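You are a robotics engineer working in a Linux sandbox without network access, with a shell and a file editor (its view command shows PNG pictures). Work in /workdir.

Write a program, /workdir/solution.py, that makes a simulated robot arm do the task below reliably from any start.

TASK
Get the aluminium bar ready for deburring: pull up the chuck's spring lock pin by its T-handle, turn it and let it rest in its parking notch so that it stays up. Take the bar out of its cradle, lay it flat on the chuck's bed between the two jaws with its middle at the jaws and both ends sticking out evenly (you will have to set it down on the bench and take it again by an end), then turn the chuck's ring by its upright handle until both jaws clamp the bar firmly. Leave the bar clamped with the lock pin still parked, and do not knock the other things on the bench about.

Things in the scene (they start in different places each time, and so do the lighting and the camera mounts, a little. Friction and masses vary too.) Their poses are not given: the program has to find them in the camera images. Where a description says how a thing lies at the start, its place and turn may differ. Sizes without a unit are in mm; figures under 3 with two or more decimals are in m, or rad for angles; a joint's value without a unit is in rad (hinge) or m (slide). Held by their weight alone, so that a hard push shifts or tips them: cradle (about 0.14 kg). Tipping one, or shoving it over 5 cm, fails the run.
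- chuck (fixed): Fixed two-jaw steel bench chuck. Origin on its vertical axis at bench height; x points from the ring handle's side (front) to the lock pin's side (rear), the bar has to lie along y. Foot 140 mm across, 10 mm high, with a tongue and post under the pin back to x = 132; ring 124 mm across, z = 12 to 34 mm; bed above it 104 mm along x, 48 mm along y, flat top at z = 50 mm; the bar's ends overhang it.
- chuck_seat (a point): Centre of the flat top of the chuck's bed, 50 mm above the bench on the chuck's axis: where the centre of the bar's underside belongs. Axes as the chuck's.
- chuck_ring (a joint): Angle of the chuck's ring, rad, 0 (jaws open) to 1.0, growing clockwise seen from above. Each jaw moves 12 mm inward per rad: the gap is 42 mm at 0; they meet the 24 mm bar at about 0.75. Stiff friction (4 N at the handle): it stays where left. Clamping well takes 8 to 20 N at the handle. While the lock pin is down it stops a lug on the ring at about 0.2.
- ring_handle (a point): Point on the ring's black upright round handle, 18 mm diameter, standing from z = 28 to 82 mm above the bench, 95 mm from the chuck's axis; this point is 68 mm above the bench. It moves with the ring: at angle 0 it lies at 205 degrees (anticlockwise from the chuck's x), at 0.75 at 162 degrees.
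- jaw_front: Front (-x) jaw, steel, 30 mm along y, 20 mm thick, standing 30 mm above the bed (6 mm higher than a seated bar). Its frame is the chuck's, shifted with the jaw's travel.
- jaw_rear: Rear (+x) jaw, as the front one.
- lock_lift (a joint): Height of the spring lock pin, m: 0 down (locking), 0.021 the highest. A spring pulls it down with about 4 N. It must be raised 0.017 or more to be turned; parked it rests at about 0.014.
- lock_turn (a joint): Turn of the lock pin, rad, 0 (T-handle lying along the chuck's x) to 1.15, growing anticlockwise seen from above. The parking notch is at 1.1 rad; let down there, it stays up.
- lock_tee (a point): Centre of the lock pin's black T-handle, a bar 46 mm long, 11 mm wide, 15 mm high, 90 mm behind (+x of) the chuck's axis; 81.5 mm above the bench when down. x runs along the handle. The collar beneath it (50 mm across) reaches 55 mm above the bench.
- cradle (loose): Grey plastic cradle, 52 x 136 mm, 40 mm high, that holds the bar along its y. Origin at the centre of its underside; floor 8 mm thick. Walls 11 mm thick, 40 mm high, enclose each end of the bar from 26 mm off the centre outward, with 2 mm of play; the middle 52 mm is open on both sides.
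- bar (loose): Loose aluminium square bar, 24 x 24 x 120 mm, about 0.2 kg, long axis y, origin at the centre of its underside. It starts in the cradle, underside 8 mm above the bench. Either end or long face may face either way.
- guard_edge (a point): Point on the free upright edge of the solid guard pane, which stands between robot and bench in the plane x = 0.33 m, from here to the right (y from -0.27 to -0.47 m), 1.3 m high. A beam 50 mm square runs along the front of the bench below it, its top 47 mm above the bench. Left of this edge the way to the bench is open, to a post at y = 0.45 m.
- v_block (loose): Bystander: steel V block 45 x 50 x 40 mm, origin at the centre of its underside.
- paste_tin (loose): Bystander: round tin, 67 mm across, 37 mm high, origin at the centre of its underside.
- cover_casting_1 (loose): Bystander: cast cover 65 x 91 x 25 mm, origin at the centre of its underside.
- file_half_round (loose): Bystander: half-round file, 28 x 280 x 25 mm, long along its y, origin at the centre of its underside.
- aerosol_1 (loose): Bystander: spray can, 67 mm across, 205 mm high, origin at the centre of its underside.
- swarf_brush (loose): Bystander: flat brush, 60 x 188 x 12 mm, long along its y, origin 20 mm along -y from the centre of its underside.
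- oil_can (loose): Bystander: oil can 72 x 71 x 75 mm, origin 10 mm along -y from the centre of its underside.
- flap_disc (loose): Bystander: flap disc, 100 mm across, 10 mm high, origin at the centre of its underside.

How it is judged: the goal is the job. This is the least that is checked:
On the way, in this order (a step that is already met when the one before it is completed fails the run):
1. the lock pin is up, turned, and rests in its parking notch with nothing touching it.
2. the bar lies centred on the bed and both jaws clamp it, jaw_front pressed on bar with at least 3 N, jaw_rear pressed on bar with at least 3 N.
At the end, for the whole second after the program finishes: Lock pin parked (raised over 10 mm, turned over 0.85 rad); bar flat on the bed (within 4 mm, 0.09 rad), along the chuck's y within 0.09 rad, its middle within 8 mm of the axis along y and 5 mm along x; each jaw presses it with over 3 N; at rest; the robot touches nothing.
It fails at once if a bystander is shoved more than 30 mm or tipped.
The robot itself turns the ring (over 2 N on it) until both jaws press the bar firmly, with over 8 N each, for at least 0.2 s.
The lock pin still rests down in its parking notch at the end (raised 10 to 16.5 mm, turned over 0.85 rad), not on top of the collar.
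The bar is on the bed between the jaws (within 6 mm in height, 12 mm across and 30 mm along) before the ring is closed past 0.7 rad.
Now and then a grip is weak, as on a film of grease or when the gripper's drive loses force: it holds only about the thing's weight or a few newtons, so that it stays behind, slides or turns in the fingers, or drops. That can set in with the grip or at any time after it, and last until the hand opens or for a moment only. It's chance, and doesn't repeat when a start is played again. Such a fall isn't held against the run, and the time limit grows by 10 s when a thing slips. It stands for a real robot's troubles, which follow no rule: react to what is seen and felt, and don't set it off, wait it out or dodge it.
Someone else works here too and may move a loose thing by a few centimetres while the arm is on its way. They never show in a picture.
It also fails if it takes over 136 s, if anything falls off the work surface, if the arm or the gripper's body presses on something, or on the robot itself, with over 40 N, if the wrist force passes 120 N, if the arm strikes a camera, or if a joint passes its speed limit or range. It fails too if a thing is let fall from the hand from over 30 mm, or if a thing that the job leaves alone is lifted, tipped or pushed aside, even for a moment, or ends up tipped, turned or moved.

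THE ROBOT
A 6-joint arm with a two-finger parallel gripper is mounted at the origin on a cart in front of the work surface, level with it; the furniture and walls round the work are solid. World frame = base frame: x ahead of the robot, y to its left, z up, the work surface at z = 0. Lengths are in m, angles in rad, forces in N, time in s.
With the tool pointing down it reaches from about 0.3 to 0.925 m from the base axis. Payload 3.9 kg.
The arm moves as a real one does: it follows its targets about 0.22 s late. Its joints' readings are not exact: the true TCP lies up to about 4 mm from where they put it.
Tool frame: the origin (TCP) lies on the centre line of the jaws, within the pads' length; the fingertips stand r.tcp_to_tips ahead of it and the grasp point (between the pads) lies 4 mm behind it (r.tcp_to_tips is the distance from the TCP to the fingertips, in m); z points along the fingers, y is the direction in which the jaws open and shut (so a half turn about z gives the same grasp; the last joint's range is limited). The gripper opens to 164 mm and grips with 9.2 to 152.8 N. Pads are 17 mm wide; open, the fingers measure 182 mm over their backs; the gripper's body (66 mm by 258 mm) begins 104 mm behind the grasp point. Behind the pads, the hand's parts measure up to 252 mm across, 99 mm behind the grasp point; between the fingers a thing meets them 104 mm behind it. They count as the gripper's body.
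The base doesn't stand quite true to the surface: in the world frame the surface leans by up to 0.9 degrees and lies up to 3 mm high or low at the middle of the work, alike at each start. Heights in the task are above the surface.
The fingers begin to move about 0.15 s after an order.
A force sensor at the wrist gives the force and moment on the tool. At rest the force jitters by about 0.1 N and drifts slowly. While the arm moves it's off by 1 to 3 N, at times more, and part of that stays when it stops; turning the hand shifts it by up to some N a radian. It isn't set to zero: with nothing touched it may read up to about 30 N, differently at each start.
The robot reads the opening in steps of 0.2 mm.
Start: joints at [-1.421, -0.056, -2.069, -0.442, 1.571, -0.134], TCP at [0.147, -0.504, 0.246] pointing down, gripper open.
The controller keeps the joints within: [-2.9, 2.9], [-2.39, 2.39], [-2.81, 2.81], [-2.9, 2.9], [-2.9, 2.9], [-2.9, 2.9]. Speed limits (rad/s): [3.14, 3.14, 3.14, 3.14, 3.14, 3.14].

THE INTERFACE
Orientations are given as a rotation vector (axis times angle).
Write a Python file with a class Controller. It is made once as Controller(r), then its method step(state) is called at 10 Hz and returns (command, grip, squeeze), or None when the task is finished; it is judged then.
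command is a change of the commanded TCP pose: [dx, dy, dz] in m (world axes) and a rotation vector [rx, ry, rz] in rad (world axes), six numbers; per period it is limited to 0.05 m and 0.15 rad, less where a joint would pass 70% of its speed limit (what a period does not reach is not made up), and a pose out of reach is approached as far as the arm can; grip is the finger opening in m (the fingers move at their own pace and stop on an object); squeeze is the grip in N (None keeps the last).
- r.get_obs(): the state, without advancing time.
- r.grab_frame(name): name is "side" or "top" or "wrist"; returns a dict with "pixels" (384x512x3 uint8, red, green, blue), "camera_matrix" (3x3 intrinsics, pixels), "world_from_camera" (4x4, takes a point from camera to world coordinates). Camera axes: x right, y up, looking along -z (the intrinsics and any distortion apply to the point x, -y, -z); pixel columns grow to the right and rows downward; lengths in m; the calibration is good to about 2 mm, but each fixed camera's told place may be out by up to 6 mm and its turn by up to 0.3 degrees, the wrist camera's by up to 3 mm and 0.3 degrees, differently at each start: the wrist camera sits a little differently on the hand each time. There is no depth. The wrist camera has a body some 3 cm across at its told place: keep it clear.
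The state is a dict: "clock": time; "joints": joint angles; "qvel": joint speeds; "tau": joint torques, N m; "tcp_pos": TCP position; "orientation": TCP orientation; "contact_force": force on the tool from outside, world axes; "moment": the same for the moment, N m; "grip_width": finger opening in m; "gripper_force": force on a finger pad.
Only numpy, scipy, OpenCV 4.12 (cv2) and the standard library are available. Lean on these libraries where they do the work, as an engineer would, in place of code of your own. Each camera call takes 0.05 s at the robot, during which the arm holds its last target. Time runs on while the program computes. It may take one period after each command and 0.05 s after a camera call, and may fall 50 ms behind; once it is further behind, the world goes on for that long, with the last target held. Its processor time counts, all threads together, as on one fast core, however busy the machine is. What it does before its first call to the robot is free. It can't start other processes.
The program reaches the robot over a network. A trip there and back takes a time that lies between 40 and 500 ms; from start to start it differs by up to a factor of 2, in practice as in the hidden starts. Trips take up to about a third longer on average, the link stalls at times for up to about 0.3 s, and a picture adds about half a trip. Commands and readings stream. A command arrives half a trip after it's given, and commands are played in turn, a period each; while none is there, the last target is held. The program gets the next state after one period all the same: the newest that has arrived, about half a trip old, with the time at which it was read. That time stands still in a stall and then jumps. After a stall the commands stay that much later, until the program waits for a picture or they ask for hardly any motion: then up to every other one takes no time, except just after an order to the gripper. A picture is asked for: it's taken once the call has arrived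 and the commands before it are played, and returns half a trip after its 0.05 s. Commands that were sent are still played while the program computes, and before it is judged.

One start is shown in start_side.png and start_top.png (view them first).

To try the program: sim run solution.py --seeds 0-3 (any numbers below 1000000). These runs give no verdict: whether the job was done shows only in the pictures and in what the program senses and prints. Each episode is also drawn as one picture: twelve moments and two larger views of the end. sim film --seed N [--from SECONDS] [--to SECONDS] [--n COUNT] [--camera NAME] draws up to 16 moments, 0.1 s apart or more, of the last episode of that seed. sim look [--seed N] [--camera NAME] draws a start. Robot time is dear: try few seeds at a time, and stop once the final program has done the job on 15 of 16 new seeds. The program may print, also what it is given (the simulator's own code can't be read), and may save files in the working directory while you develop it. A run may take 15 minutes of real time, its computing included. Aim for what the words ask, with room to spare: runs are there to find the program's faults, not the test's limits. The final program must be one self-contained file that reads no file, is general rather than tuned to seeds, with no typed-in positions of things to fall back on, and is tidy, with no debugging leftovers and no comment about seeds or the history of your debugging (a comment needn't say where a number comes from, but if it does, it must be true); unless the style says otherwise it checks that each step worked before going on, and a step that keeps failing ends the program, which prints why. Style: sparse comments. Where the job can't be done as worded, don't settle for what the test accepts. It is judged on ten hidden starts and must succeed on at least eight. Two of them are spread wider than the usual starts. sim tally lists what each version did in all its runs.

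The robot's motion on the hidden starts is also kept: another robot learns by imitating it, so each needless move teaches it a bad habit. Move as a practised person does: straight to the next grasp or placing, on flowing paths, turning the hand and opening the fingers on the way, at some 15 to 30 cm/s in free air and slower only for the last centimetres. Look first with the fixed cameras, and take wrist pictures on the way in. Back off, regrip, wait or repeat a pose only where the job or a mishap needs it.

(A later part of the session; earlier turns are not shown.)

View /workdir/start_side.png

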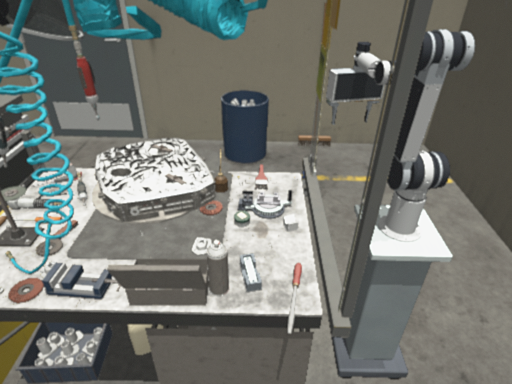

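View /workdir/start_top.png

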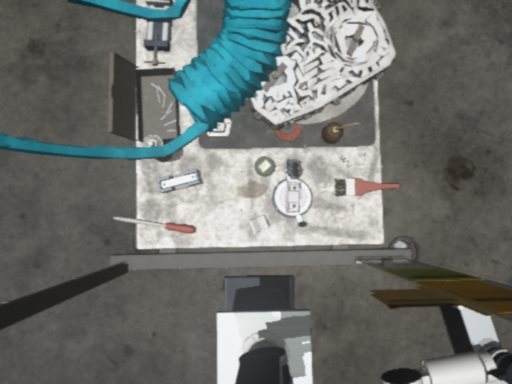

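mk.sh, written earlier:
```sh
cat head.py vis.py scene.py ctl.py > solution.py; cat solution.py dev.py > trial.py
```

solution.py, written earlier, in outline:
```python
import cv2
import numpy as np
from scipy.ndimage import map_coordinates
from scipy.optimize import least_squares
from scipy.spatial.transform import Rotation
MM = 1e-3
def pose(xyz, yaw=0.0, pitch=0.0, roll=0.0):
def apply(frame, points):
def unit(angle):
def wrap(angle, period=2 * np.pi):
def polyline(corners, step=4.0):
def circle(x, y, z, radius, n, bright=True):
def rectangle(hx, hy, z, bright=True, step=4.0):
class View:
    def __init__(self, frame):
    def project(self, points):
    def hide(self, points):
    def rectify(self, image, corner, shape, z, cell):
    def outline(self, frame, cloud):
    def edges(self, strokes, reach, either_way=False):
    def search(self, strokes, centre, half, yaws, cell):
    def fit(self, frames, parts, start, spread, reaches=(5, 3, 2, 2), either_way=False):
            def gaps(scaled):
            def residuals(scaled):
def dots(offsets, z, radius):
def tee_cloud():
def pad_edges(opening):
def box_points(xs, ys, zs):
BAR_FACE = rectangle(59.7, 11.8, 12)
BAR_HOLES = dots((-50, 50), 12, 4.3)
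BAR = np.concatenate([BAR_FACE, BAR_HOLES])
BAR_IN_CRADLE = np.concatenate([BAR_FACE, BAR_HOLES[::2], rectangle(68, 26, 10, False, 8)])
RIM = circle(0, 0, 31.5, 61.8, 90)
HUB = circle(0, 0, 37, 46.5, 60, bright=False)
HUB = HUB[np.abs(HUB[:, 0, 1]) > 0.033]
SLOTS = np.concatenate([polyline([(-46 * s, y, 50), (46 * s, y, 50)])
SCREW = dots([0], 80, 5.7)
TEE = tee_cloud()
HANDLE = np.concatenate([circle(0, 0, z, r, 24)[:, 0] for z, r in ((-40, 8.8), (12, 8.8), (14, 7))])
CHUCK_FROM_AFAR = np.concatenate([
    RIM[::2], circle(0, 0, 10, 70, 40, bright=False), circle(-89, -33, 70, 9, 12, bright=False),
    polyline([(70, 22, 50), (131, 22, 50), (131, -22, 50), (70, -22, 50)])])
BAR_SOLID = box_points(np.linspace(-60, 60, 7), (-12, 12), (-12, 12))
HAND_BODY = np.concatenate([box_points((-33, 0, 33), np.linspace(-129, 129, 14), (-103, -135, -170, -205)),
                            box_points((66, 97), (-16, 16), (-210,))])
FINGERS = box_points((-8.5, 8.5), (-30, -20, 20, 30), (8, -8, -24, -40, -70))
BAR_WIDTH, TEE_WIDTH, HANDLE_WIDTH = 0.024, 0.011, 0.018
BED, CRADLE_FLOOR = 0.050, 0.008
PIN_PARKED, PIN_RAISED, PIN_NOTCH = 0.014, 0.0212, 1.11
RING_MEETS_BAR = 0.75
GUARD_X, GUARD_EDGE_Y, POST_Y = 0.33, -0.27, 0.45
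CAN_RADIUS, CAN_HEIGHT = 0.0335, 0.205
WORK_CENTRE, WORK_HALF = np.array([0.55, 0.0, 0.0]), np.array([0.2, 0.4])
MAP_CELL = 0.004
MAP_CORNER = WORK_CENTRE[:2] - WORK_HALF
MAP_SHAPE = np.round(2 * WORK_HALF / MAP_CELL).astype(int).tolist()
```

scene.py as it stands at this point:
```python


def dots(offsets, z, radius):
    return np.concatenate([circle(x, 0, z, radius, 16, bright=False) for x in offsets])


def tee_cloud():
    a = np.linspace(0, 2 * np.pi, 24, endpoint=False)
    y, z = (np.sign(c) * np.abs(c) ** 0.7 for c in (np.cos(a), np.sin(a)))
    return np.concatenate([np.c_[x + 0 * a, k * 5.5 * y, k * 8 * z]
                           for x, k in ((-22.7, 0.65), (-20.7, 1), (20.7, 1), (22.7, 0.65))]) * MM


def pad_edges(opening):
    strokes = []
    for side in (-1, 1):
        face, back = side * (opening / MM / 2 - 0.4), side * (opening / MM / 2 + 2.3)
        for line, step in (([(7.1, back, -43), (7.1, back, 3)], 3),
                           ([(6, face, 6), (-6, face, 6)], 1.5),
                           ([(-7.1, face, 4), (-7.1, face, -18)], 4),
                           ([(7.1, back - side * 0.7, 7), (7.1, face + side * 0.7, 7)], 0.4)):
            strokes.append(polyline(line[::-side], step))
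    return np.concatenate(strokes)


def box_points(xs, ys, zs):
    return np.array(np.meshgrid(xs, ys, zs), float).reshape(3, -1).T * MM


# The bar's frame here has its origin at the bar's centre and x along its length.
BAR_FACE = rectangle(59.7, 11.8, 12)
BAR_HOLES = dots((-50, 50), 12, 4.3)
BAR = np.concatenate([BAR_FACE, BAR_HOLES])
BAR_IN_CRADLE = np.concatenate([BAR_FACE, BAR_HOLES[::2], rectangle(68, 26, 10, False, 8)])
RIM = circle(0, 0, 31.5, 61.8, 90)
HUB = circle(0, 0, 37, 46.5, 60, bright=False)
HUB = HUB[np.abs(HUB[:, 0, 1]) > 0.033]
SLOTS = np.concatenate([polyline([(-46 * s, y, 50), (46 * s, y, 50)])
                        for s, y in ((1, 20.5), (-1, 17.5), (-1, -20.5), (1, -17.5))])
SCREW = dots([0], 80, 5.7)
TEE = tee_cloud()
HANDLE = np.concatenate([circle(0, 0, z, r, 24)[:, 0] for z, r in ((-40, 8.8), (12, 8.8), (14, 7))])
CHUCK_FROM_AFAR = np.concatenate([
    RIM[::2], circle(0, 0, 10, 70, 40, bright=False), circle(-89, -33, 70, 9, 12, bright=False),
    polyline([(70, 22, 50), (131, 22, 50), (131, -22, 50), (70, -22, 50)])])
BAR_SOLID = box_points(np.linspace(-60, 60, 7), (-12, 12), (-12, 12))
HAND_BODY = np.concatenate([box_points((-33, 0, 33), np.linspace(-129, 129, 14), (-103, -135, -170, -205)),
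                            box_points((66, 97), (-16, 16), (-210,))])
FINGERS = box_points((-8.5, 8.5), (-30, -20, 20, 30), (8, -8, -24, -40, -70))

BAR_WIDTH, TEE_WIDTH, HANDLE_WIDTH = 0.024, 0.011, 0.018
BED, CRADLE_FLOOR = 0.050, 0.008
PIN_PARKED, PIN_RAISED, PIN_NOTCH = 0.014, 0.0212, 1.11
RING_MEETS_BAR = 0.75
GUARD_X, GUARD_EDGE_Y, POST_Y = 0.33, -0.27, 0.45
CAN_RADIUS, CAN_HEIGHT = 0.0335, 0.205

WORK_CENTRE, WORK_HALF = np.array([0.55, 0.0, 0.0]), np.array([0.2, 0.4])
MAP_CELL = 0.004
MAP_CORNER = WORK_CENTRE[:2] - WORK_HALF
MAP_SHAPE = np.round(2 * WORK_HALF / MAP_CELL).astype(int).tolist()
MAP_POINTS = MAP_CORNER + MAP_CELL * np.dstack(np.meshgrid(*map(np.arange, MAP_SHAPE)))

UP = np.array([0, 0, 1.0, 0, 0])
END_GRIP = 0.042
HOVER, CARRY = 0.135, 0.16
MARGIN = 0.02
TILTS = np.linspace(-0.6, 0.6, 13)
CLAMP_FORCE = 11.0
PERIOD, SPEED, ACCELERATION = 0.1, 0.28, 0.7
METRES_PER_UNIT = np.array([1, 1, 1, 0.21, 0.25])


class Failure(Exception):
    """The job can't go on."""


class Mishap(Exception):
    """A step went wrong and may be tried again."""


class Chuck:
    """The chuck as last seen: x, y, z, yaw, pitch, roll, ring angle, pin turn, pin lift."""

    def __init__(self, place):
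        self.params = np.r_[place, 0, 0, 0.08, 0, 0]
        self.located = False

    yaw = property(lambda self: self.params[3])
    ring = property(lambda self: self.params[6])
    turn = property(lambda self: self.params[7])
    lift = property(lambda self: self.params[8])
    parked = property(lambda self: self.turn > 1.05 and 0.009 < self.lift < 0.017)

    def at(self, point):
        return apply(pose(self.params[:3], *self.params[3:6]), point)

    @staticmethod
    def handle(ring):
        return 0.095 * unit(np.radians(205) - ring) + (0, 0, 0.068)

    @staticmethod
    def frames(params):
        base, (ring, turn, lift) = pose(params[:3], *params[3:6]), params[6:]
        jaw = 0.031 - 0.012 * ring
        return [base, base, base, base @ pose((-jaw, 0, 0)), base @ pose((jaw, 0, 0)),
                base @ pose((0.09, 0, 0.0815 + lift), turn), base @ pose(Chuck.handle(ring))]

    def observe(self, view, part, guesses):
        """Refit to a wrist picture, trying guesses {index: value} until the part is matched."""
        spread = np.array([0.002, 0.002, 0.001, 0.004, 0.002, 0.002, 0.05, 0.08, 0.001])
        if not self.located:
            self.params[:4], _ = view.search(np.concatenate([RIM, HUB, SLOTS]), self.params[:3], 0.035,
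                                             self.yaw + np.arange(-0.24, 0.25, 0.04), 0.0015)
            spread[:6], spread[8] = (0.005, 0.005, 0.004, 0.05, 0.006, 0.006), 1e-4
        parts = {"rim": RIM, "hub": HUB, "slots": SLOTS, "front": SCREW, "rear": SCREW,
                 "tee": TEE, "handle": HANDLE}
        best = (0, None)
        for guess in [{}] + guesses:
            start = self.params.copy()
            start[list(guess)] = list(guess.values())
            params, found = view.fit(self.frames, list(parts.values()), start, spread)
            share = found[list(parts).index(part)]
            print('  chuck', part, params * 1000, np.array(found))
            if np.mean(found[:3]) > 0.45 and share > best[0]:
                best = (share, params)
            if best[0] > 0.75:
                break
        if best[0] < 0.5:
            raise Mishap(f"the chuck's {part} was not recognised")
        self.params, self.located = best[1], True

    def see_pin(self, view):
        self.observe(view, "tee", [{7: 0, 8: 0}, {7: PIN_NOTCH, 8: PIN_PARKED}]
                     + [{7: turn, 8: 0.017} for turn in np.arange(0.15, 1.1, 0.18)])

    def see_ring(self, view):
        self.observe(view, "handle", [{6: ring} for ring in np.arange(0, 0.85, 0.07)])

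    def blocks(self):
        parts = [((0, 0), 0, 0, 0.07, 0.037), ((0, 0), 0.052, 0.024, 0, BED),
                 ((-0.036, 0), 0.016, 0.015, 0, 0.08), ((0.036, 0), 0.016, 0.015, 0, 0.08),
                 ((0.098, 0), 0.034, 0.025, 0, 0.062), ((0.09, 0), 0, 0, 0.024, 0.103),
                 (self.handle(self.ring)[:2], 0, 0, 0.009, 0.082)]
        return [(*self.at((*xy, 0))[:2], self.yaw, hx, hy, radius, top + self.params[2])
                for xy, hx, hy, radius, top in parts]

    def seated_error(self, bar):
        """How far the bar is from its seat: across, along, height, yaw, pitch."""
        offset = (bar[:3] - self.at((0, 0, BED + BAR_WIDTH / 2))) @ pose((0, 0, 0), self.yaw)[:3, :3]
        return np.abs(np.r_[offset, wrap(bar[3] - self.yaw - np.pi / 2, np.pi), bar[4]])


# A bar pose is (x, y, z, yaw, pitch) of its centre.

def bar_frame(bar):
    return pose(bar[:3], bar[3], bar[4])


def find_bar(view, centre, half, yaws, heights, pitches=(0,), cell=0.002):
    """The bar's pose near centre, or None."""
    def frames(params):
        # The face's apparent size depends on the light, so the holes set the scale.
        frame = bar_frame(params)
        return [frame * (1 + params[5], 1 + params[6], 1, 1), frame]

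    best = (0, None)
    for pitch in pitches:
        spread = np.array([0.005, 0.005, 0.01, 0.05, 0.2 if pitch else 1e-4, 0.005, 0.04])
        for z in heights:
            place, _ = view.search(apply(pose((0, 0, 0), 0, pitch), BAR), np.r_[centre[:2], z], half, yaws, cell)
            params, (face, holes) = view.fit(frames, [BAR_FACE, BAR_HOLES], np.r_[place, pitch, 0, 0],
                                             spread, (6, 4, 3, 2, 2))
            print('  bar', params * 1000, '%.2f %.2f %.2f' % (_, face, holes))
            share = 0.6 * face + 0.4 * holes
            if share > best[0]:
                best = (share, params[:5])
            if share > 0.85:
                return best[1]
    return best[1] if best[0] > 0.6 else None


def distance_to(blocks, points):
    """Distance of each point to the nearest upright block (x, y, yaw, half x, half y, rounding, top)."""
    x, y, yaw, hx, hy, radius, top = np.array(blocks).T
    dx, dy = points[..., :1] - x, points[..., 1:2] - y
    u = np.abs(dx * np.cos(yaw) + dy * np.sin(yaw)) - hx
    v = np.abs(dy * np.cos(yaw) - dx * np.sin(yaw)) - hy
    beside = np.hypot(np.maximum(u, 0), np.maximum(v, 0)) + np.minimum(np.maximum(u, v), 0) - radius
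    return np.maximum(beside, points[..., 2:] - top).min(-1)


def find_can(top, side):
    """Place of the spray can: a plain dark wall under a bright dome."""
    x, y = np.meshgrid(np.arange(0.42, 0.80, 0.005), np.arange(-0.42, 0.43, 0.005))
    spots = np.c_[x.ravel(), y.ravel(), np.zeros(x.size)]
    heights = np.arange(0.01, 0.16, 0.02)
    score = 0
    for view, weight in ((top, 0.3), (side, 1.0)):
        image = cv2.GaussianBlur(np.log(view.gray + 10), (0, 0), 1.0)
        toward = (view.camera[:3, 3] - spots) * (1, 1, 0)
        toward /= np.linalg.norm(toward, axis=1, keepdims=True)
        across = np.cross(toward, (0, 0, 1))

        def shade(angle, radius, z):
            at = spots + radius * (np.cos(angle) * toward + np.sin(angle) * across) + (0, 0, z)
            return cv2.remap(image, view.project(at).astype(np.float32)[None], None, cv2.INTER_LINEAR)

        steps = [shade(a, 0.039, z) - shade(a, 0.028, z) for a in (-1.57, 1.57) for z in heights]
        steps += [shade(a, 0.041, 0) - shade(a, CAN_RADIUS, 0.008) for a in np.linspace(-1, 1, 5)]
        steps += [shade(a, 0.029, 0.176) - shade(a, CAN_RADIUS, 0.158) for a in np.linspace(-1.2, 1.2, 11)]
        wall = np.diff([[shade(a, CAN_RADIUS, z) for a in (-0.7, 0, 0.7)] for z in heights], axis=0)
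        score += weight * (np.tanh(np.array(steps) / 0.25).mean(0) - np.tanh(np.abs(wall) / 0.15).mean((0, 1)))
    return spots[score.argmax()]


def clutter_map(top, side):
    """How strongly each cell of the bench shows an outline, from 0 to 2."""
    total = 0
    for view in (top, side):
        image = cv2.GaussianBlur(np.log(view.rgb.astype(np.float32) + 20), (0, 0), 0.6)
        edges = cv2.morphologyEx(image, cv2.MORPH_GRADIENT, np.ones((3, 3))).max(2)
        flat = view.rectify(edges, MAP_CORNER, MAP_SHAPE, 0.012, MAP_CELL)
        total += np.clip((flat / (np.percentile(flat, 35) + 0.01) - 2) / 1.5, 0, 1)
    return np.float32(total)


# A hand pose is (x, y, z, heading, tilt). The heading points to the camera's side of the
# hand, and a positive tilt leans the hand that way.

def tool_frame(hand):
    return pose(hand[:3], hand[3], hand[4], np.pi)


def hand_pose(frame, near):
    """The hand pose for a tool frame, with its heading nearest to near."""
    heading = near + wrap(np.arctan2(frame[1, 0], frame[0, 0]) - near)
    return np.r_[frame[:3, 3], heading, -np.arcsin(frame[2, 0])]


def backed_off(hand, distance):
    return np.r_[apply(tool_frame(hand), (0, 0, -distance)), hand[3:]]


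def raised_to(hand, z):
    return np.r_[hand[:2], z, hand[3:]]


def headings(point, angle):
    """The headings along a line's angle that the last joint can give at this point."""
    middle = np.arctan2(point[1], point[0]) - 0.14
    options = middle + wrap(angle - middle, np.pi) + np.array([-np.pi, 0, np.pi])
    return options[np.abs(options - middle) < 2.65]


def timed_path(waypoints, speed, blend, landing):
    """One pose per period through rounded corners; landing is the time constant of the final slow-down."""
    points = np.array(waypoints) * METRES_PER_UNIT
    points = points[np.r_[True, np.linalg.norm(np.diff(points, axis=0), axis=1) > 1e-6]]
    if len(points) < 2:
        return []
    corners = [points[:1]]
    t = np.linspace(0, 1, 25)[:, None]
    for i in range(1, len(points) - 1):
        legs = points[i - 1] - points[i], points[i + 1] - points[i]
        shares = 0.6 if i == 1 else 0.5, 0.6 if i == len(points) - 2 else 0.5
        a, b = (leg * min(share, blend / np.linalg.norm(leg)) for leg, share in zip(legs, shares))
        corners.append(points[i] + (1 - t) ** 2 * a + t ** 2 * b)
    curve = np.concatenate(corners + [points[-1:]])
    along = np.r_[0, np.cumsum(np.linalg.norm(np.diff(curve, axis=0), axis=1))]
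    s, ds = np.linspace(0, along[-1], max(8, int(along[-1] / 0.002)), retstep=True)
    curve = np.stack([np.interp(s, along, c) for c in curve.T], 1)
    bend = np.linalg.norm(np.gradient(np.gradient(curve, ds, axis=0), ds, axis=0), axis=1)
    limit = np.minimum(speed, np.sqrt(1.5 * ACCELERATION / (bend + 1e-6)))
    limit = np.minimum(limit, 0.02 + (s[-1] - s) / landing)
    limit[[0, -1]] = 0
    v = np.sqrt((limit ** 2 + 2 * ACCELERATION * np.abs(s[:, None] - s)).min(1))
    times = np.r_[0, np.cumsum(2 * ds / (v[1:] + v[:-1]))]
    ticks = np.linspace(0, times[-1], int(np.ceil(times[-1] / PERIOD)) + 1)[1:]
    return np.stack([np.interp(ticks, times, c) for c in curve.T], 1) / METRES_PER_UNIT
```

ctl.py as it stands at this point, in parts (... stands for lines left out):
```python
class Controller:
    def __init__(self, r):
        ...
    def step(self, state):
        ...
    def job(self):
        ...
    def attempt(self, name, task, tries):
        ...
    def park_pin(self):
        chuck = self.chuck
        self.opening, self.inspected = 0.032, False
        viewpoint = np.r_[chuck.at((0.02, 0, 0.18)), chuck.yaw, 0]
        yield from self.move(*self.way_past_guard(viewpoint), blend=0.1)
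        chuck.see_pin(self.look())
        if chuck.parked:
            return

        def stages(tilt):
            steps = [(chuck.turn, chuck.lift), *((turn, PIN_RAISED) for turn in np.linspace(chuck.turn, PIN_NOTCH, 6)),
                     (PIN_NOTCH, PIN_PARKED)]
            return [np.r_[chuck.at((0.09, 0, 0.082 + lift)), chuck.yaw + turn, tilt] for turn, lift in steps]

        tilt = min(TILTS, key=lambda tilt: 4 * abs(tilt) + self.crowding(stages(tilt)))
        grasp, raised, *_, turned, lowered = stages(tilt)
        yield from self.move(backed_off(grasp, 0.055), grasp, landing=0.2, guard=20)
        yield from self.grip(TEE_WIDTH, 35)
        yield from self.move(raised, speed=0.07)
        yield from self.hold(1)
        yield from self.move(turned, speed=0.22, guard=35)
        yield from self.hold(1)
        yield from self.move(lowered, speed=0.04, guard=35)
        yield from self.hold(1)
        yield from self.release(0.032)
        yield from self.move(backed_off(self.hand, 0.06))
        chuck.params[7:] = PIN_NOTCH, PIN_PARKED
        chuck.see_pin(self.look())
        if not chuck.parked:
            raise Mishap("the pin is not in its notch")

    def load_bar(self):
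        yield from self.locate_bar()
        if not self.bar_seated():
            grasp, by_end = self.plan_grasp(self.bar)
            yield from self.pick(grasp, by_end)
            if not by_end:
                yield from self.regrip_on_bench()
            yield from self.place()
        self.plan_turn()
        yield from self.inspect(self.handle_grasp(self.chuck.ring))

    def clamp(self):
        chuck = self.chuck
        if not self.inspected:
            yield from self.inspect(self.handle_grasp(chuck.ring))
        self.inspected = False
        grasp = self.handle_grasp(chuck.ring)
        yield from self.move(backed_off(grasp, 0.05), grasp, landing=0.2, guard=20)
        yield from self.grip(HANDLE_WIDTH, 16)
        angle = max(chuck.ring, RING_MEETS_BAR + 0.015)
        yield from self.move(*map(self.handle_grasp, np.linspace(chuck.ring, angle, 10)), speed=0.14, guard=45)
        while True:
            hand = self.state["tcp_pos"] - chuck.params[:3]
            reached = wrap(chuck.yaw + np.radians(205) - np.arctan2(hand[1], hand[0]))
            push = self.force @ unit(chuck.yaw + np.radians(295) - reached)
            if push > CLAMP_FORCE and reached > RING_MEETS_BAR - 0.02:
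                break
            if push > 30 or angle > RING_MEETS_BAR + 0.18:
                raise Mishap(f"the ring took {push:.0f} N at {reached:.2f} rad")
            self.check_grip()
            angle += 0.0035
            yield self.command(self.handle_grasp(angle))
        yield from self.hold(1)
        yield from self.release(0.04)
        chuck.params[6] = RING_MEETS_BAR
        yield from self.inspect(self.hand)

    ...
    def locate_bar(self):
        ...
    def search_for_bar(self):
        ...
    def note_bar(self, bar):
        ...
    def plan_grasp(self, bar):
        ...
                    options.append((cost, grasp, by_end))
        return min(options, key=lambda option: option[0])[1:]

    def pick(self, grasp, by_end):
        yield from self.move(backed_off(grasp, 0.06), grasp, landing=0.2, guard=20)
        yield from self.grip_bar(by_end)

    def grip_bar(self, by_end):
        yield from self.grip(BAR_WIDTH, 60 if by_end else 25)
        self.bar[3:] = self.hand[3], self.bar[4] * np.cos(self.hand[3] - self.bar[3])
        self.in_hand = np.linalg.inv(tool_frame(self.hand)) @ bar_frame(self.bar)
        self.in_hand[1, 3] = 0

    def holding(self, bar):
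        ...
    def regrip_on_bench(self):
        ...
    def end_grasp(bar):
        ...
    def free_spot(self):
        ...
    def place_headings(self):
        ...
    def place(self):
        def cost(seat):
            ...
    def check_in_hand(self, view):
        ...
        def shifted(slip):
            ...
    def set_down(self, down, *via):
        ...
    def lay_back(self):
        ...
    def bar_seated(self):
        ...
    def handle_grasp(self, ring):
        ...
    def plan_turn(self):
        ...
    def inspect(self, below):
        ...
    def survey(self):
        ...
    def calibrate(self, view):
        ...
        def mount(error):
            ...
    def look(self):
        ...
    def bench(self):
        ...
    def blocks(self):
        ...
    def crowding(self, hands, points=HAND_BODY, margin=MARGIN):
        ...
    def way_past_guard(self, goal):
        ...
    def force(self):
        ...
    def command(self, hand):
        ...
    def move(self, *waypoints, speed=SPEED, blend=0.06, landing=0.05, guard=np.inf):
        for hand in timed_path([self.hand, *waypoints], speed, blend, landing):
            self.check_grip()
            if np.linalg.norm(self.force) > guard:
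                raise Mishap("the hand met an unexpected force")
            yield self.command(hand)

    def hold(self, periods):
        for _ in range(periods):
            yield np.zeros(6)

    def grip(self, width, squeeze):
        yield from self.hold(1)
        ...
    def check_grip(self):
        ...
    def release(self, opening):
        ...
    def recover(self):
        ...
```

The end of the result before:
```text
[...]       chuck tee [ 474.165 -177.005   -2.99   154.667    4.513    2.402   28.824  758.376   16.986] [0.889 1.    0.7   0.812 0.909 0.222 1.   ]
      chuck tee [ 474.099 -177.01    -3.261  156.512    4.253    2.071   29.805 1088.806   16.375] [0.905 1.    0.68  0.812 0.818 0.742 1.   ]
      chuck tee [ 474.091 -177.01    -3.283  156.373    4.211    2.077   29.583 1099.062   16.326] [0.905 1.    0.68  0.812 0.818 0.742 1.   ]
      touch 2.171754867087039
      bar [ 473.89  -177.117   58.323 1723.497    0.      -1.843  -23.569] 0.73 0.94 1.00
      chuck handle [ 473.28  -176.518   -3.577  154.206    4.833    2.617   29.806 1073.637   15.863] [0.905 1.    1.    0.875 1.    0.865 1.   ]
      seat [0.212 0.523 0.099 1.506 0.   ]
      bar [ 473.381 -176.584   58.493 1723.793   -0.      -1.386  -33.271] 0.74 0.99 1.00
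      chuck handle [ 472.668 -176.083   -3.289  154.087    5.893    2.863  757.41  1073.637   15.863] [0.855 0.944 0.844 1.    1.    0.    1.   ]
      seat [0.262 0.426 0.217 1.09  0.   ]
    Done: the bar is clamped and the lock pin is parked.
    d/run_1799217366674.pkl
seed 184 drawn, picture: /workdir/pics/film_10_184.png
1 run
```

```bash
cd /workdir; sim film --seed 162 --from 14.6 --to 16.7 --n 9 --camera wrist; sim film --seed 162 --from 14.6 --to 16.7 --n 9 --camera side; ls -t pics | head -3
```

```text
picture: /workdir/pics/part_0_162.png
picture: /workdir/pics/part_1_162.png
part_1_162.png
part_0_162.png
film_10_184.png
```

View /workdir/pics/part_0_162.png

View /workdir/pics/part_1_162.png

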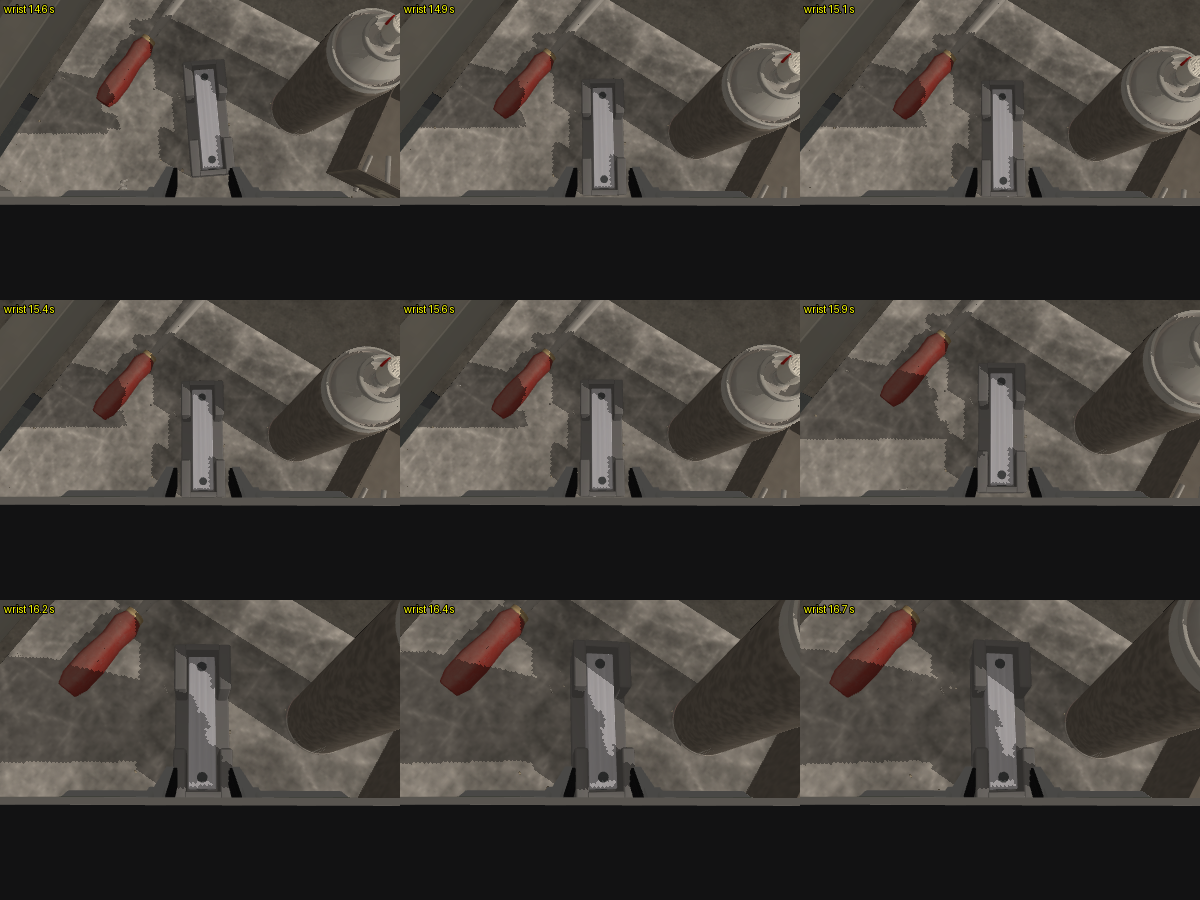

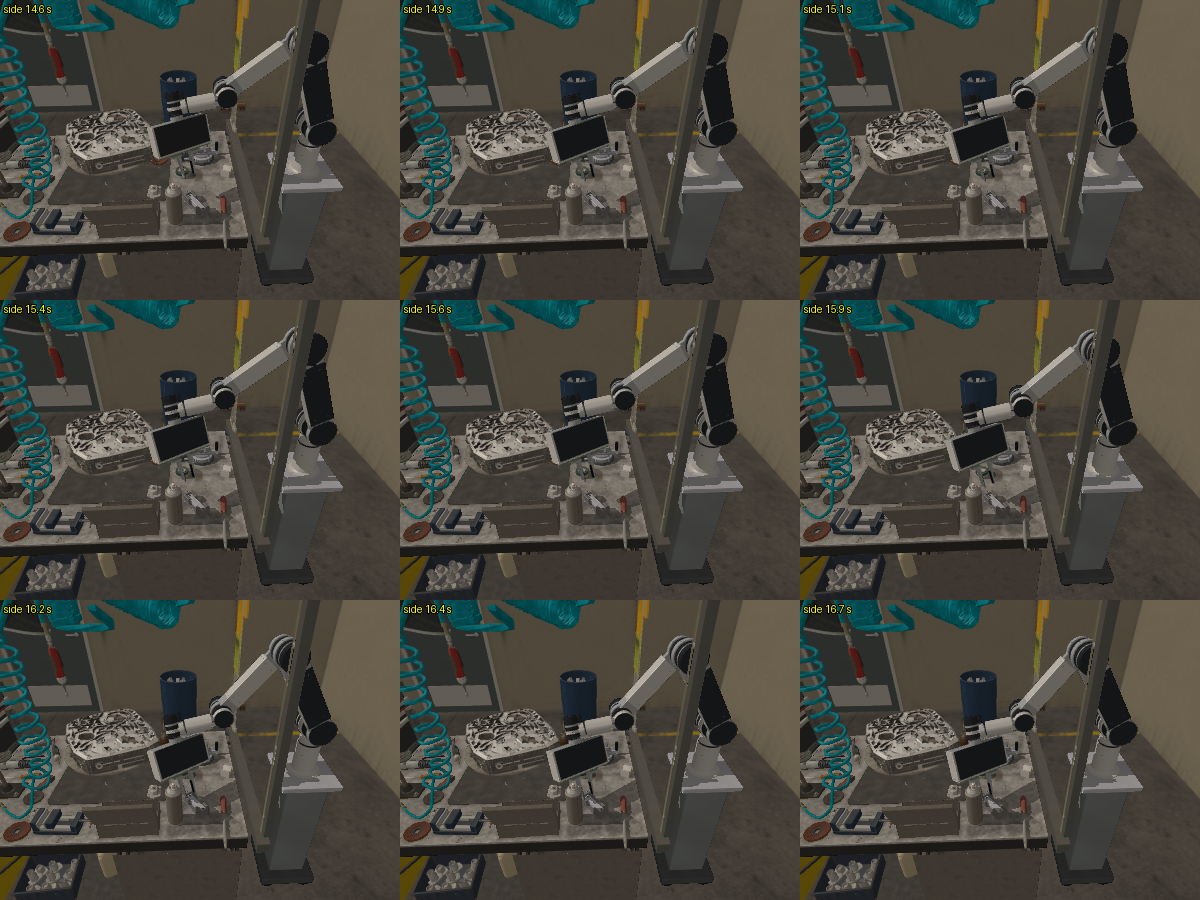

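```bash
cd /workdir; cat > ba2.py <<'E'
from solution import *
import solution as S,pickle,glob,io,contextlib
np.set_printoptions(precision=2,suppress=True,linewidth=200)
runs=[]
for f in sorted(glob.glob('d/run_*'))[1:]:
    L,P,X=pickle.load(open(f,'rb'));it=iter(P);cur=[L[0][0]]
    class R:
        def get_obs(s): return cur[0]
        def grab_frame(s,n): _,fr,cur[0]=next(it);return fr
    c=Controller(R())
    with contextlib.redirect_stdout(io.StringIO()):
        c.survey();V=[]
        for i in range(3,len(P)):
            v=c.look()
            if i==3: c.chuck.see_pin(v);V.append((v,0,0))
            elif i==4: V.append((v,1,0))
            elif i>=len(P)-3:
                if i==len(P)-3: v.hide(apply(v.tool,box_points((-20,105),(-13,13),(-12,12))))
                else: v.hide(c.chuck.at(box_points((-15,15),(-63,63),(50,75))))
                V.append((v,1,i==len(P)-1))
    runs.append((c,V,View(P[2][1]),L[0][0]['grip_width']))
names='xf xb zt zb th yi R zr rin zin s0 s1 dx dr tl tw thh tz hr hz ex'.split()
g0=np.array([7.1,-7.1,6,7,2.3,-.4,61.8,31.5,46.5,37,17.5,20.5,31,5.7,22.7,5.5,8,0,8.8,0,.7])
gs=np.array([2,2,2,2,1,1,.3,3,1,3,1,1,.5,1,1,1,2,.1,1,2,.3])
def pads(w,d):
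    st=[]
    for side in (-1,1):
        face,back=side*(w/MM/2+d['yi']),side*(w/MM/2+d['th'])
        for l,n in (([(d['xf'],back,-43),(d['xf'],back,3)],15),([(6,face,d['zt']),(-6,face,d['zt'])],8),([(d['xb'],face,4),(d['xb'],face,-18)],6),([(d['xf'],back-side*.7,d['zb']),(d['xf'],face+side*.7,d['zb'])],3)):
            l=np.array(l[::-side]);m=l[0]+np.linspace(0,1,n)[:,None]*(l[1]-l[0]);st.append(np.stack([m,m+.01*(l[1]-l[0])],1)*MM)
    return np.concatenate(st)
def tee(d):
    a=np.linspace(0,2*np.pi,24,endpoint=False)+.01;y,z=(np.sign(c)*np.abs(c)**d['ex'] for c in (np.cos(a),np.sin(a)));l=d['tl']
    return np.concatenate([np.c_[x+0*a,k*d['tw']*y,k*d['thh']*z+d['tz']] for x,k in ((-l,.65),(2-l,1),(l-2,1),(l,.65))])*MM
def wts(v,fr,cloud):
    px=v.project(apply(fr,cloud)).astype('f4');h=cv2.convexHull(px,clockwise=False,returnPoints=False).ravel();loop=np.r_[h,h[0]]
    al=np.r_[0,np.cumsum(np.linalg.norm(np.diff(px[loop],axis=0),axis=1))];at=np.arange(0,al[-1]-.2,2.5)[:,None]+[0,.1]
    return np.stack([np.interp(at,al,c) for c in np.eye(len(cloud))[loop].T],-1)
def strokes(run,g,x,W=None):
    c,V,v0,w=run;d=dict(zip(names,g));m=c.told_mount@pose(x[:3]*MM,*x[3:6]*MM);out=[];Wn=[]
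    v0.camera=m;out.append((v0,pads(w,d)))
    hub=circle(0,0,d['zin'],d['rin'],60,False)[np.abs(np.sin(np.arange(60)*np.pi/30))>.71]
    sl=np.concatenate([polyline([(-46*s,y,50),(46*s,y,50)]) for s,y in ((1,d['s1']),(-1,d['s0']),(-1,-d['s1']),(1,-d['s0']))])
    T=tee(d);H=HANDLE*[d['hr']/8.8,d['hr']/8.8,1]+[0,0,d['hz']*MM]
    for k,(v,pk,cl) in enumerate(V):
        v.camera=v.tool@m;F=Chuck.frames(np.r_[x[6:12],x[13] if cl else x[12],pk*x[14],pk*14]*MM)
        w_=W[k] if W else (wts(v,F[5],T),wts(v,F[6],H));Wn.append(w_);e=d['dx']-31
        out.append((v,np.concatenate([apply(f,p) for f,p in zip(F,[circle(0,0,d['zr'],d['R'],90),hub,sl,dots([-e],80,d['dr']),dots([e],80,d['dr']),w_[0]@T,w_[1]@H])])))
    return out,Wn
X=[np.r_[np.zeros(6),r[0].chuck.params[:7]*1000,755,1110] for r in runs];X0=[x.copy() for x in X];xs=np.array([1.7]*3+[3]*3+[50]*4+[10,10,50,50,50])
for x,r in zip(X,runs):
    e=np.linalg.inv(r[0].told_mount)@r[0].mount;x[:3]=e[:3,3]*1000;x[3:6]=Rotation.from_matrix(e[:3,:3]).as_euler('ZYX')*1000
from scipy.sparse import lil_matrix
p=np.r_[g0,np.concatenate(X)];n=len(g0)
for reach in (4,3,2,2):
    E=[];Ws=[]
    for i,r in enumerate(runs):
        o,W=strokes(r,p[:n],p[n+15*i:n+15*i+15]);Ws.append(W);E.append([v.edges(s,reach) for v,s in o])
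    def blocks(p):
        B=[]
        for i,r in enumerate(runs):
            x=p[n+15*i:n+15*i+15];o,_=strokes(r,p[:n],x,Ws[i])
            B.append(np.concatenate([((v.project(s[:,0])-e[0])*e[1]).sum(1)*np.clip((e[2]-.015)/.08,0,1) for (v,s),e in zip(o,E[i])]+[(x-X0[i])/xs*.6]))
        return B+[(p[:n]-g0)/gs*.6]
    B=blocks(p);J=np.zeros((sum(map(len,B)),len(p)),bool);J[:,:n]=1;k=0
    for i,b in enumerate(B[:-1]): J[k:k+len(b),n+15*i:n+15*i+15]=1;k+=len(b)
    from scipy.optimize._numdiff import approx_derivative
    fun=lambda p:np.concatenate(blocks(p))
    s=least_squares(fun,p,jac=lambda p:approx_derivative(fun,p,'2-point',abs_step=1e-3,sparsity=J).toarray(),loss='soft_l1',f_scale=.4,max_nfev=8,x_scale='jac');p=s.x;print(s.cost,np.median(abs(s.fun[s.fun!=0])))
print({k:round(float(v),2) for k,v in zip(names,p)});print(p[n:].reshape(-1,15))
E
time python3 ba2.py
```

```text
537.4062859680341 0.28465465584281124
356.55940960989136 0.2000126145325969
324.36026151809523 0.19484480898343268
321.77392661532457 0.19371020385939153
{'xf': 7.16, 'xb': -3.57, 'zt': -5.17, 'zb': 6.07, 'th': 3.41, 'yi': -3.55, 'R': 61.76, 'zr': 30.8, 'rin': 46.59, 'zin': 36.08, 's0': 17.58, 's1': 20.47, 'dx': 31.02, 'dr': 5.62, 'tl': 22.84, 'tw': 5.65, 'thh': 8.61, 'tz': -0.53, 'hr': 8.7, 'hz': -0.6, 'ex': 0.58}
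[[   0.83   -0.03    1.07   -2.51   -2.1     0.05  503.65  144.63    0.91  157.74    8.3    -2.2    36.71  755.02 1097.28]
 [  -1.02    1.12    2.36    1.08    1.22   -2.07  517.48 -187.24   -0.21 -285.65   16.34    2.44  102.12  755.63 1099.52]
 [  -1.72    0.12    1.19   -3.33   -2.33   -3.7   560.44  254.49    1.8   -77.05    4.58   -6.     17.94  757.9  1114.27]
 [   1.78   -2.68    1.8     0.28    0.91   -1.71  523.39 -103.19   -0.55  226.63   14.07    4.79   56.46  754.88 1110.88]
 [   1.71   -1.95    0.72    0.25    6.73   -0.43  473.21 -175.78   -0.53  150.14   14.33    7.6    30.08  756.74 1104.88]]

real	0m15.658s
user	0m27.974s
sys	0m0.301s
```

```bash
cd /workdir; sed -i 's/gs=np.array(\[2,2,2,2,1,1,/gs=np.array([2,2,2,2,.01,.01,/; s/^from scipy.sparse.*/for x in X0: x[:6]=0; x[10:12]=0/; s/\[10,10,50,50,50\]/[15,15,50,50,50]/' ba2.py; python3 ba2.py
```

```text
539.6316926054312 0.28348214839905883
358.41413281076615 0.202647788407406
323.92542146639215 0.19686336361318496
323.4968520600075 0.1985276818825995
{'xf': 8.11, 'xb': -7.07, 'zt': 3.87, 'zb': 3.32, 'th': 2.3, 'yi': -0.4, 'R': 61.76, 'zr': 30.8, 'rin': 46.59, 'zin': 36.08, 's0': 17.58, 's1': 20.47, 'dx': 31.02, 'dr': 5.62, 'tl': 22.84, 'tw': 5.65, 'thh': 8.57, 'tz': -0.52, 'hr': 8.7, 'hz': -0.6, 'ex': 0.58}
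[[   0.74   -0.05    0.98   -2.56   -2.32    0.17  503.66  144.63    0.82  157.75    8.07   -2.3    36.7   755.15 1097.23]
 [  -1.09    1.09    2.22    0.97    1.07   -1.9   517.49 -187.24   -0.32 -285.76   16.14    2.28  102.04  755.63 1099.31]
 [  -1.81    0.09    1.2    -3.46   -2.53   -3.63  560.44  254.5     1.82  -77.11    4.3    -6.11   17.92  758.01 1114.06]
 [   1.68   -2.7     2.15    0.22    0.68   -1.87  523.39 -103.18   -0.19  226.66   13.87    4.6    56.44  755.04 1110.9 ]
 [   1.61   -1.95    0.76    0.19    6.51   -0.45  473.21 -175.77   -0.49  150.2    14.09    7.46   30.11  756.88 1104.75]]
```

```bash
cd /workdir; cat > ed.py <<'E'
class F:
    def __init__(s,n): s.n=n;s.s=open(n).read()
    def sub(s,a,b):
        assert s.s.count(a)==1,(a,s.s.count(a)); s.s=s.s.replace(a,b); s.w()
    def cut(s,a,b,c):
        i=s.s.index(a);j=s.s.index(b,i);s.s=s.s[:i]+c+s.s[j:]; s.w()
    def w(s): open(s.n,'w').write(s.s)
E
python3 - <<'E'
from ed import F
s=F('scene.py')
s.sub("** 0.7 for c","** 0.6 for c")
s.sub("k * 5.5 * y, k * 8 * z]","k * 5.6 * y, k * 8.5 * z - 0.5]")
s.sub("((-22.7, 0.65), (-20.7, 1), (20.7, 1), (22.7, 0.65))","((-22.8, 0.65), (-20.8, 1), (20.8, 1), (22.8, 0.65))")
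s.cut("        for line, step in (([(7.1","            strokes.append(polyline(line","""        for line, step in (([(8.1, back, -43), (8.1, back, 0)], 3),
                           ([(6, face, 3.9), (-6, face, 3.9)], 1.5),
                           ([(-7.1, face, 2), (-7.1, face, -18)], 4),
                           ([(8.1, back - side * 0.7, 3.3), (8.1, face + side * 0.7, 3.3)], 0.4)):
""")
s.sub("circle(0, 0, 31.5, 61.8, 90)","circle(0, 0, 31, 61.8, 90)")
s.sub("circle(0, 0, 37, 46.5, 60","circle(0, 0, 36, 46.6, 60")
s.sub("0.05, 0.08, 0.001])\n","0.05, 0.08, 0.001])\n        if part != \"tee\":\n            spread[7:] = 1e-5\n")
s.sub("0.05, 0.006, 0.006), 1e-4","0.05, 0.012, 0.008), 1e-4")
s.sub("best[0] > 0.75","best[0] > 0.65")
s.sub("print('  chuck', part, params * 1000, np.array(found))","print('  chuck', part, np.round(params * 1000, 1), np.round(found, 2))")
s=F('ctl.py')
s.sub("self.move(backed_off(grasp, 0.055), grasp, landing=0.2, guard=20)","self.descend(grasp)")
s.sub("self.move(backed_off(grasp, 0.05), grasp, landing=0.2, guard=20)","self.descend(grasp)")
s.sub("""            yield from self.pick(grasp, by_end)
""","""            yield from self.descend(grasp)
            yield from self.grip_bar(by_end)
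""")
s.cut("    def pick(","    def grip_bar","")
s.sub("    def hold(self","""    def descend(self, grasp):
        yield from self.move(grasp + 0.06 * UP, grasp, blend=0.025, landing=0.2, guard=20)

    def hold(self""")
E
sh mk.sh; sim run trial.py --seeds 162;  sim run trial.py --seeds 3-8 | grep -v "^seed.*drawn"
```

```text
seed 162: stopped at 16.82 s: the force at the wrist passed 120 N (16.82 s, 0.72 s of it while the program computed)
  peaks (forces smoothed over 0.04 s; joint_speed as a share of its limit): {'wrist_N': 120.02, 'joint_speed': 0.33}
  printed:
      calib [ 0.591 -3.953  1.618  3.315  0.819 -2.241] 0.9666666666666667
      survey [ 0.529 -0.114  0.     0.1  ] 0.72 [0.568 0.264 0.02  2.16  0.   ] 0.63 [0.665 0.33  0.   ]
      chuck tee [ 533.5 -118.3   -0.5   33.     1.     1.1   47.5    1.4    0. ] [0.99 0.73 1.   1.   1.   0.98 0.  ]
      chuck tee [ 534.  -117.8    0.3   32.2    1.8    1.5   49.5 1108.7   14. ] [0.92 0.67 1.   0.   0.21 0.98 0.  ]
      bar [ 573.278  256.731   20.991 2172.713   -0.      -0.557   -2.702] 0.92 0.99 1.00
seed 162 drawn, picture: /workdir/pics/film_11_162.png
1 run
seed 3: ran (39.12 s, 0.57 s of it while the program computed)
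  peaks (forces smoothed over 0.04 s; joint_speed as a share of its limit): {'wrist_N': 35.98, 'joint_speed': 0.4}
  printed:
      calib [-0.578 -0.902 -0.029 -0.681  0.41  -0.433] 1.0
      survey [ 0.535  0.213  0.    -0.   ] 0.71 [ 0.499 -0.165  0.02   0.81   0.   ] 0.54 [0.69  0.305 0.   ]
      chuck tee [532.7 219.8   1.3  58.1   0.8  -1.2  85.9   0.3   0. ] [0.96 0.8  1.   1.   1.   0.93 0.  ]
      chuck tee [ 532.8  219.6    1.9   58.8    1.5   -1.2   91.7 1108.4   14.1] [0.94 0.67 0.98 0.   0.62 0.93 0.  ]
      bar [ 496.693 -160.73    19.624  816.133    0.       0.704    1.668] 0.66 0.86 1.00
      touch -0.31068968467971686
      in hand [ 0.776 -0.025  0.306  0.408 -1.627] 0.58 0.625
      chuck tee [ 532.4  219.1    1.3   59.3    2.1   -1.5   90.  1109.9   14.3] [0.81 0.3  0.96 1.   1.   1.   0.95]
      touch 0.49604469459099687
      bar [ 532.529  218.685   61.209 1623.462    0.      -0.864  -41.035] 0.64 1.00 0.91
      chuck handle [ 532.4  219.3    0.9   58.8    2.8   -1.5   88.5 1109.9   14.3] [0.88 0.   0.94 1.   1.   0.   1.  ]
      seat [0.038 0.727 1.663 6.13  0.   ]
      bar [ 533.522  218.666   62.207 1628.758   -0.      -1.405  -37.3  ] 0.66 0.99 0.94
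      chuck handle [ 533.1  219.4    1.4   58.4    3.4   -1.1  755.6 1109.9   14.3] [0.87 0.11 0.94 1.   1.   0.   0.92]
      seat [0.204 0.878 1.166 0.399 0.   ]
    Done: the bar is clamped and the lock pin is parked.
    d/run_1799217620492.pkl
seed 4: ran (50.4 s, 0.76 s of it while the program computed)
  peaks (forces smoothed over 0.04 s; joint_speed as a share of its limit): {'wrist_N': 90.75, 'joint_speed': 0.4}
  printed:
      calib [-0.804 -2.085  2.872 -1.234  0.454 -1.014] 1.0
      survey [ 0.523 -0.057  0.    -0.3  ] 0.75 [0.436 0.27  0.02  1.35  0.   ] 0.73 [0.7  0.34 0.  ]
      chuck tee [ 527.   -60.9   -1.2 -290.6    5.    -0.1   99.4    7.4    0. ] [0.92 0.97 0.98 1.   1.   0.77 0.  ]
      chuck tee [ 527.2  -61.4   -0.5 -291.     5.9    0.1  115.  1109.4   13.8] [0.95 1.   1.   0.   1.   0.94 0.  ]
      bar [ 437.59   266.058   21.677 1330.146   -0.       0.134    4.484] 0.95 0.99 1.00
      touch -0.7907496192438406
      in hand [ 0.259 -0.335  0.499 -2.601 -3.245] 0.24 1.0
    24.6 s, trying to lay the bar in the chuck: the bar has turned in the fingers
      bar [ 633.984  166.409   11.637 1754.887   -0.      -0.404  -22.012] 0.79 0.96 1.00
      bar [ 634.203  167.151   12.602 1754.921   -0.       0.871  -21.677] 0.82 0.89 1.00
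      in hand [ 1.341  0.204  0.371  2.479 -2.278] 0.68 1.0
      chuck tee [ 526.9  -61.5   -0.5 -288.8    6.8   -0.2  119.  1106.3   14.3] [0.86 0.5  0.65 1.   1.   0.79 1.  ]
      touch 0.7017562382412995
      bar [ 527.174  -61.639   60.32  1270.186   -0.      -1.276  -28.155] 0.79 1.00 1.00
      chuck handle [ 526.9  -60.8   -0.8 -289.6    7.    -0.3  119.3 1106.3   14.3] [0.83 0.76 0.91 1.   1.   0.   1.  ]
      seat [ 0.059  0.71   0.899 11.035  0.   ]
      bar [ 528.042  -61.871   60.95  1280.348    0.      -1.194  -20.73 ] 0.71 0.97 1.00
      chuck handle [ 527.7  -61.    -0.4 -290.     7.4   -0.3  757.3 1106.3   14.3] [0.88 0.72 0.91 1.   1.   0.   1.  ]
      seat [0.141 0.696 0.672 0.486 0.   ]
    Done: the bar is clamped and the lock pin is parked.
    d/run_1799217651553.pkl
seed 5: ran (35.98 s, 0.52 s of it while the program computed)
  peaks (forces smoothed over 0.04 s; joint_speed as a share of its limit): {'wrist_N': 37.04, 'joint_speed': 0.43}
  printed:
      calib [-1.19  -3.249  1.794  1.629  1.409 -1.723] 1.0
      survey [ 0.496  0.219  0.    -0.2  ] 0.77 [ 0.535 -0.054  0.02   1.08   0.   ] 0.59 [0.7   0.315 0.   ]
      chuck tee [ 491.2  218.7    0.2 -149.    -5.1   -3.3   99.9    1.9    0. ] [0.92 0.86 1.   0.   1.   0.77 0.  ]
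      chuck tee [ 491.7  218.5    1.  -149.4   -4.1   -3.   114.  1111.9   13.9] [0.8  1.   1.   0.   1.   0.96 0.  ]
      bar [ 532.862  -55.351   19.145 1063.587    0.       0.753  -14.322] 0.58 1.00 1.00
      touch -0.53752805773607
      in hand [ 0.566  0.273  0.302  0.328 -1.779] 0.68 1.0
      chuck tee [ 491.4  218.2    1.3 -149.1   -3.2   -3.1  147.9 1108.4   14.3] [0.76 0.64 1.   1.   1.   0.98 0.86]
      touch -0.09303990598462375
      bar [ 491.468  217.791   62.452 1419.732   -0.      -2.809  -30.413] 0.65 1.00 1.00
      chuck handle [ 491.7  218.2    0.7 -149.7   -2.6   -3.   146.4 1108.4   14.3] [0.86 0.41 1.   1.   1.   0.   0.95]
      seat [0.06  0.592 0.208 1.38  0.   ]
      bar [ 491.985  217.828   63.421 1420.911    0.      -1.901  -28.275] 0.58 1.00 1.00
      chuck handle [ 492.1  218.2    1.2 -149.6   -1.8   -3.5  755.8 1108.4   14.3] [0.93 0.11 1.   1.   1.   0.   1.  ]
      seat [0.067 0.616 0.184 0.274 0.   ]
    Done: the bar is clamped and the lock pin is parked.
    d/run_1799217606438.pkl
seed 6: ran (38.39 s, 0.77 s of it while the program computed)
  peaks (forces smoothed over 0.04 s; joint_speed as a share of its limit): {'wrist_N': 30.04, 'joint_speed': 0.33}
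  printed:
      calib [-1.392 -0.514 -0.742 -1.258  0.82  -0.159] 1.0
      survey [ 0.493 -0.195  0.    -0.1  ] 0.70 [0.511 0.258 0.02  1.08  0.   ] 0.64 [0.7  0.33 0.  ]
      chuck tee [ 489.1 -193.5   -1.4  -86.6    3.5    4.1  117.9   -2.7    0. ] [0.97 0.93 1.   1.   1.   0.84 0.  ]
      chuck tee [ 489.7 -193.9   -0.1  -87.3    4.9    4.5  140.2 1116.2   13.8] [0.95 1.   1.   0.   1.   0.95 0.  ]
      bar [ 506.803  261.791   21.604 1131.296   -0.       0.204   -8.817] 0.93 1.00 1.00
      touch -0.21579617135311646
      in hand [ 0.451  0.098  0.506 -0.015 -3.269] 0.84 1.0
      chuck tee [ 489.3 -194.    -0.4  -84.6    5.9    4.2  147.8 1112.8   14.1] [0.86 0.9  0.65 1.   0.91 0.87 0.95]
      touch 0.06513813426364812
      bar [ 488.899 -194.272   60.429 1481.181   -0.      -1.073  -12.568] 0.83 0.99 1.00
      chuck handle [ 489.1 -193.4   -1.   -86.     6.5    4.4  146.8 1112.8   14.1] [0.83 0.44 0.83 1.   1.   1.   1.  ]
      seat [0.483 0.623 0.541 3.657 0.   ]
      bar [ 489.868 -194.459   60.603 1484.511   -0.      -1.214  -29.388] 0.75 0.99 1.00
      chuck handle [ 489.3 -193.5   -1.5  -86.4    7.1    4.5  757.3 1112.8   14.1] [0.88 0.24 0.83 1.   1.   0.   0.93]
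      seat [0.171 0.638 0.098 0.068 0.   ]
    Done: the bar is clamped and the lock pin is parked.
    d/run_1799217611053.pkl
seed 7: ran (39.02 s, 0.71 s of it while the program computed)
  peaks (forces smoothed over 0.04 s; joint_speed as a share of its limit): {'wrist_N': 28.87, 'joint_speed': 0.36}
  printed:
      calib [-0.165 -0.705  0.484 -1.105  0.167 -0.189] 1.0
      survey [ 0.532 -0.15   0.     0.1  ] 0.73 [0.436 0.282 0.02  1.44  0.   ] 0.77 [0.7   0.325 0.   ]
      chuck tee [ 524.2 -150.6   -1.1   71.3    7.4    1.3   87.3    1.2    0. ] [0.97 0.96 0.99 1.   1.   0.88 0.  ]
      chuck tee [ 524.8 -151.1   -0.5   71.     8.2    1.6   97.8 1115.1   13.8] [0.98 1.   1.   0.   1.   1.   0.  ]
      bar [ 429.823  278.982   22.096 1408.068   -0.       0.208   -4.801] 0.90 0.99 0.94
      touch -0.294888033992205
      in hand [ 0.471 -0.185  0.551 -1.404 -3.541] 0.84 1.0
      chuck tee [ 524.8 -151.    -0.8   72.7    8.6    1.4   96.4 1111.1   14.1] [0.86 0.9  0.62 1.   1.   0.87 1.  ]
      touch 0.4428597664627304
      bar [ 524.612 -151.017   59.986 1640.409    0.      -0.745  -28.814] 0.77 1.00 1.00
      chuck handle [ 524.4 -150.1   -1.5   72.1    8.6    1.4   95.1 1111.1   14.1] [0.83 0.62 0.92 1.   1.   0.   1.  ]
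      seat [0.368 0.893 0.493 2.47  0.   ]
      bar [ 525.454 -150.935   59.871 1642.32    -0.      -0.991  -28.379] 0.71 1.00 1.00
      chuck handle [ 524.7 -150.1   -1.6   71.7    8.8    1.4  754.3 1111.1   14.1] [0.78 0.89 0.97 1.   1.   0.   1.  ]
      seat [0.108 0.824 0.554 0.14  0.   ]
    Done: the bar is clamped and the lock pin is parked.
    d/run_1799217658631.pkl
seed 8: stopped at 26.67 s: the arm or the gripper's body pressed on something with over 40 N (arm forearm on guard_left_c0) (26.67 s, 0.52 s of it while the program computed)
  peaks (forces smoothed over 0.04 s; joint_speed as a share of its limit): {'wrist_N': 18.76, 'joint_speed': 0.36}
  printed:
      calib [ 0.151 -0.346  0.786  2.68   0.918 -0.127] 1.0
      survey [ 0.49  -0.084  0.     0.2  ] 0.74 [0.577 0.216 0.02  1.26  0.   ] 0.54 [0.7  0.31 0.  ]
      chuck tee [486.9 -83.3  -0.2 203.4   4.9   2.5  36.    4.1   0. ] [0.97 0.96 1.   1.   1.   0.84 0.  ]
      chuck tee [ 486.9  -83.4    0.6  202.3    5.6    2.9   38.9 1110.1   14. ] [0.93 0.87 1.   0.   1.   0.98 0.  ]
      bar [ 576.263  217.639   21.211 1224.266   -0.       0.913   -2.36 ] 0.90 1.00 1.00
      touch 1.259973000385814
      in hand [-0.846  0.422  0.007  1.919 -0.469] 0.54 0.3125
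    23.7 s, trying to lay the bar in the chuck: the bar has turned in the fingers
6 run
```

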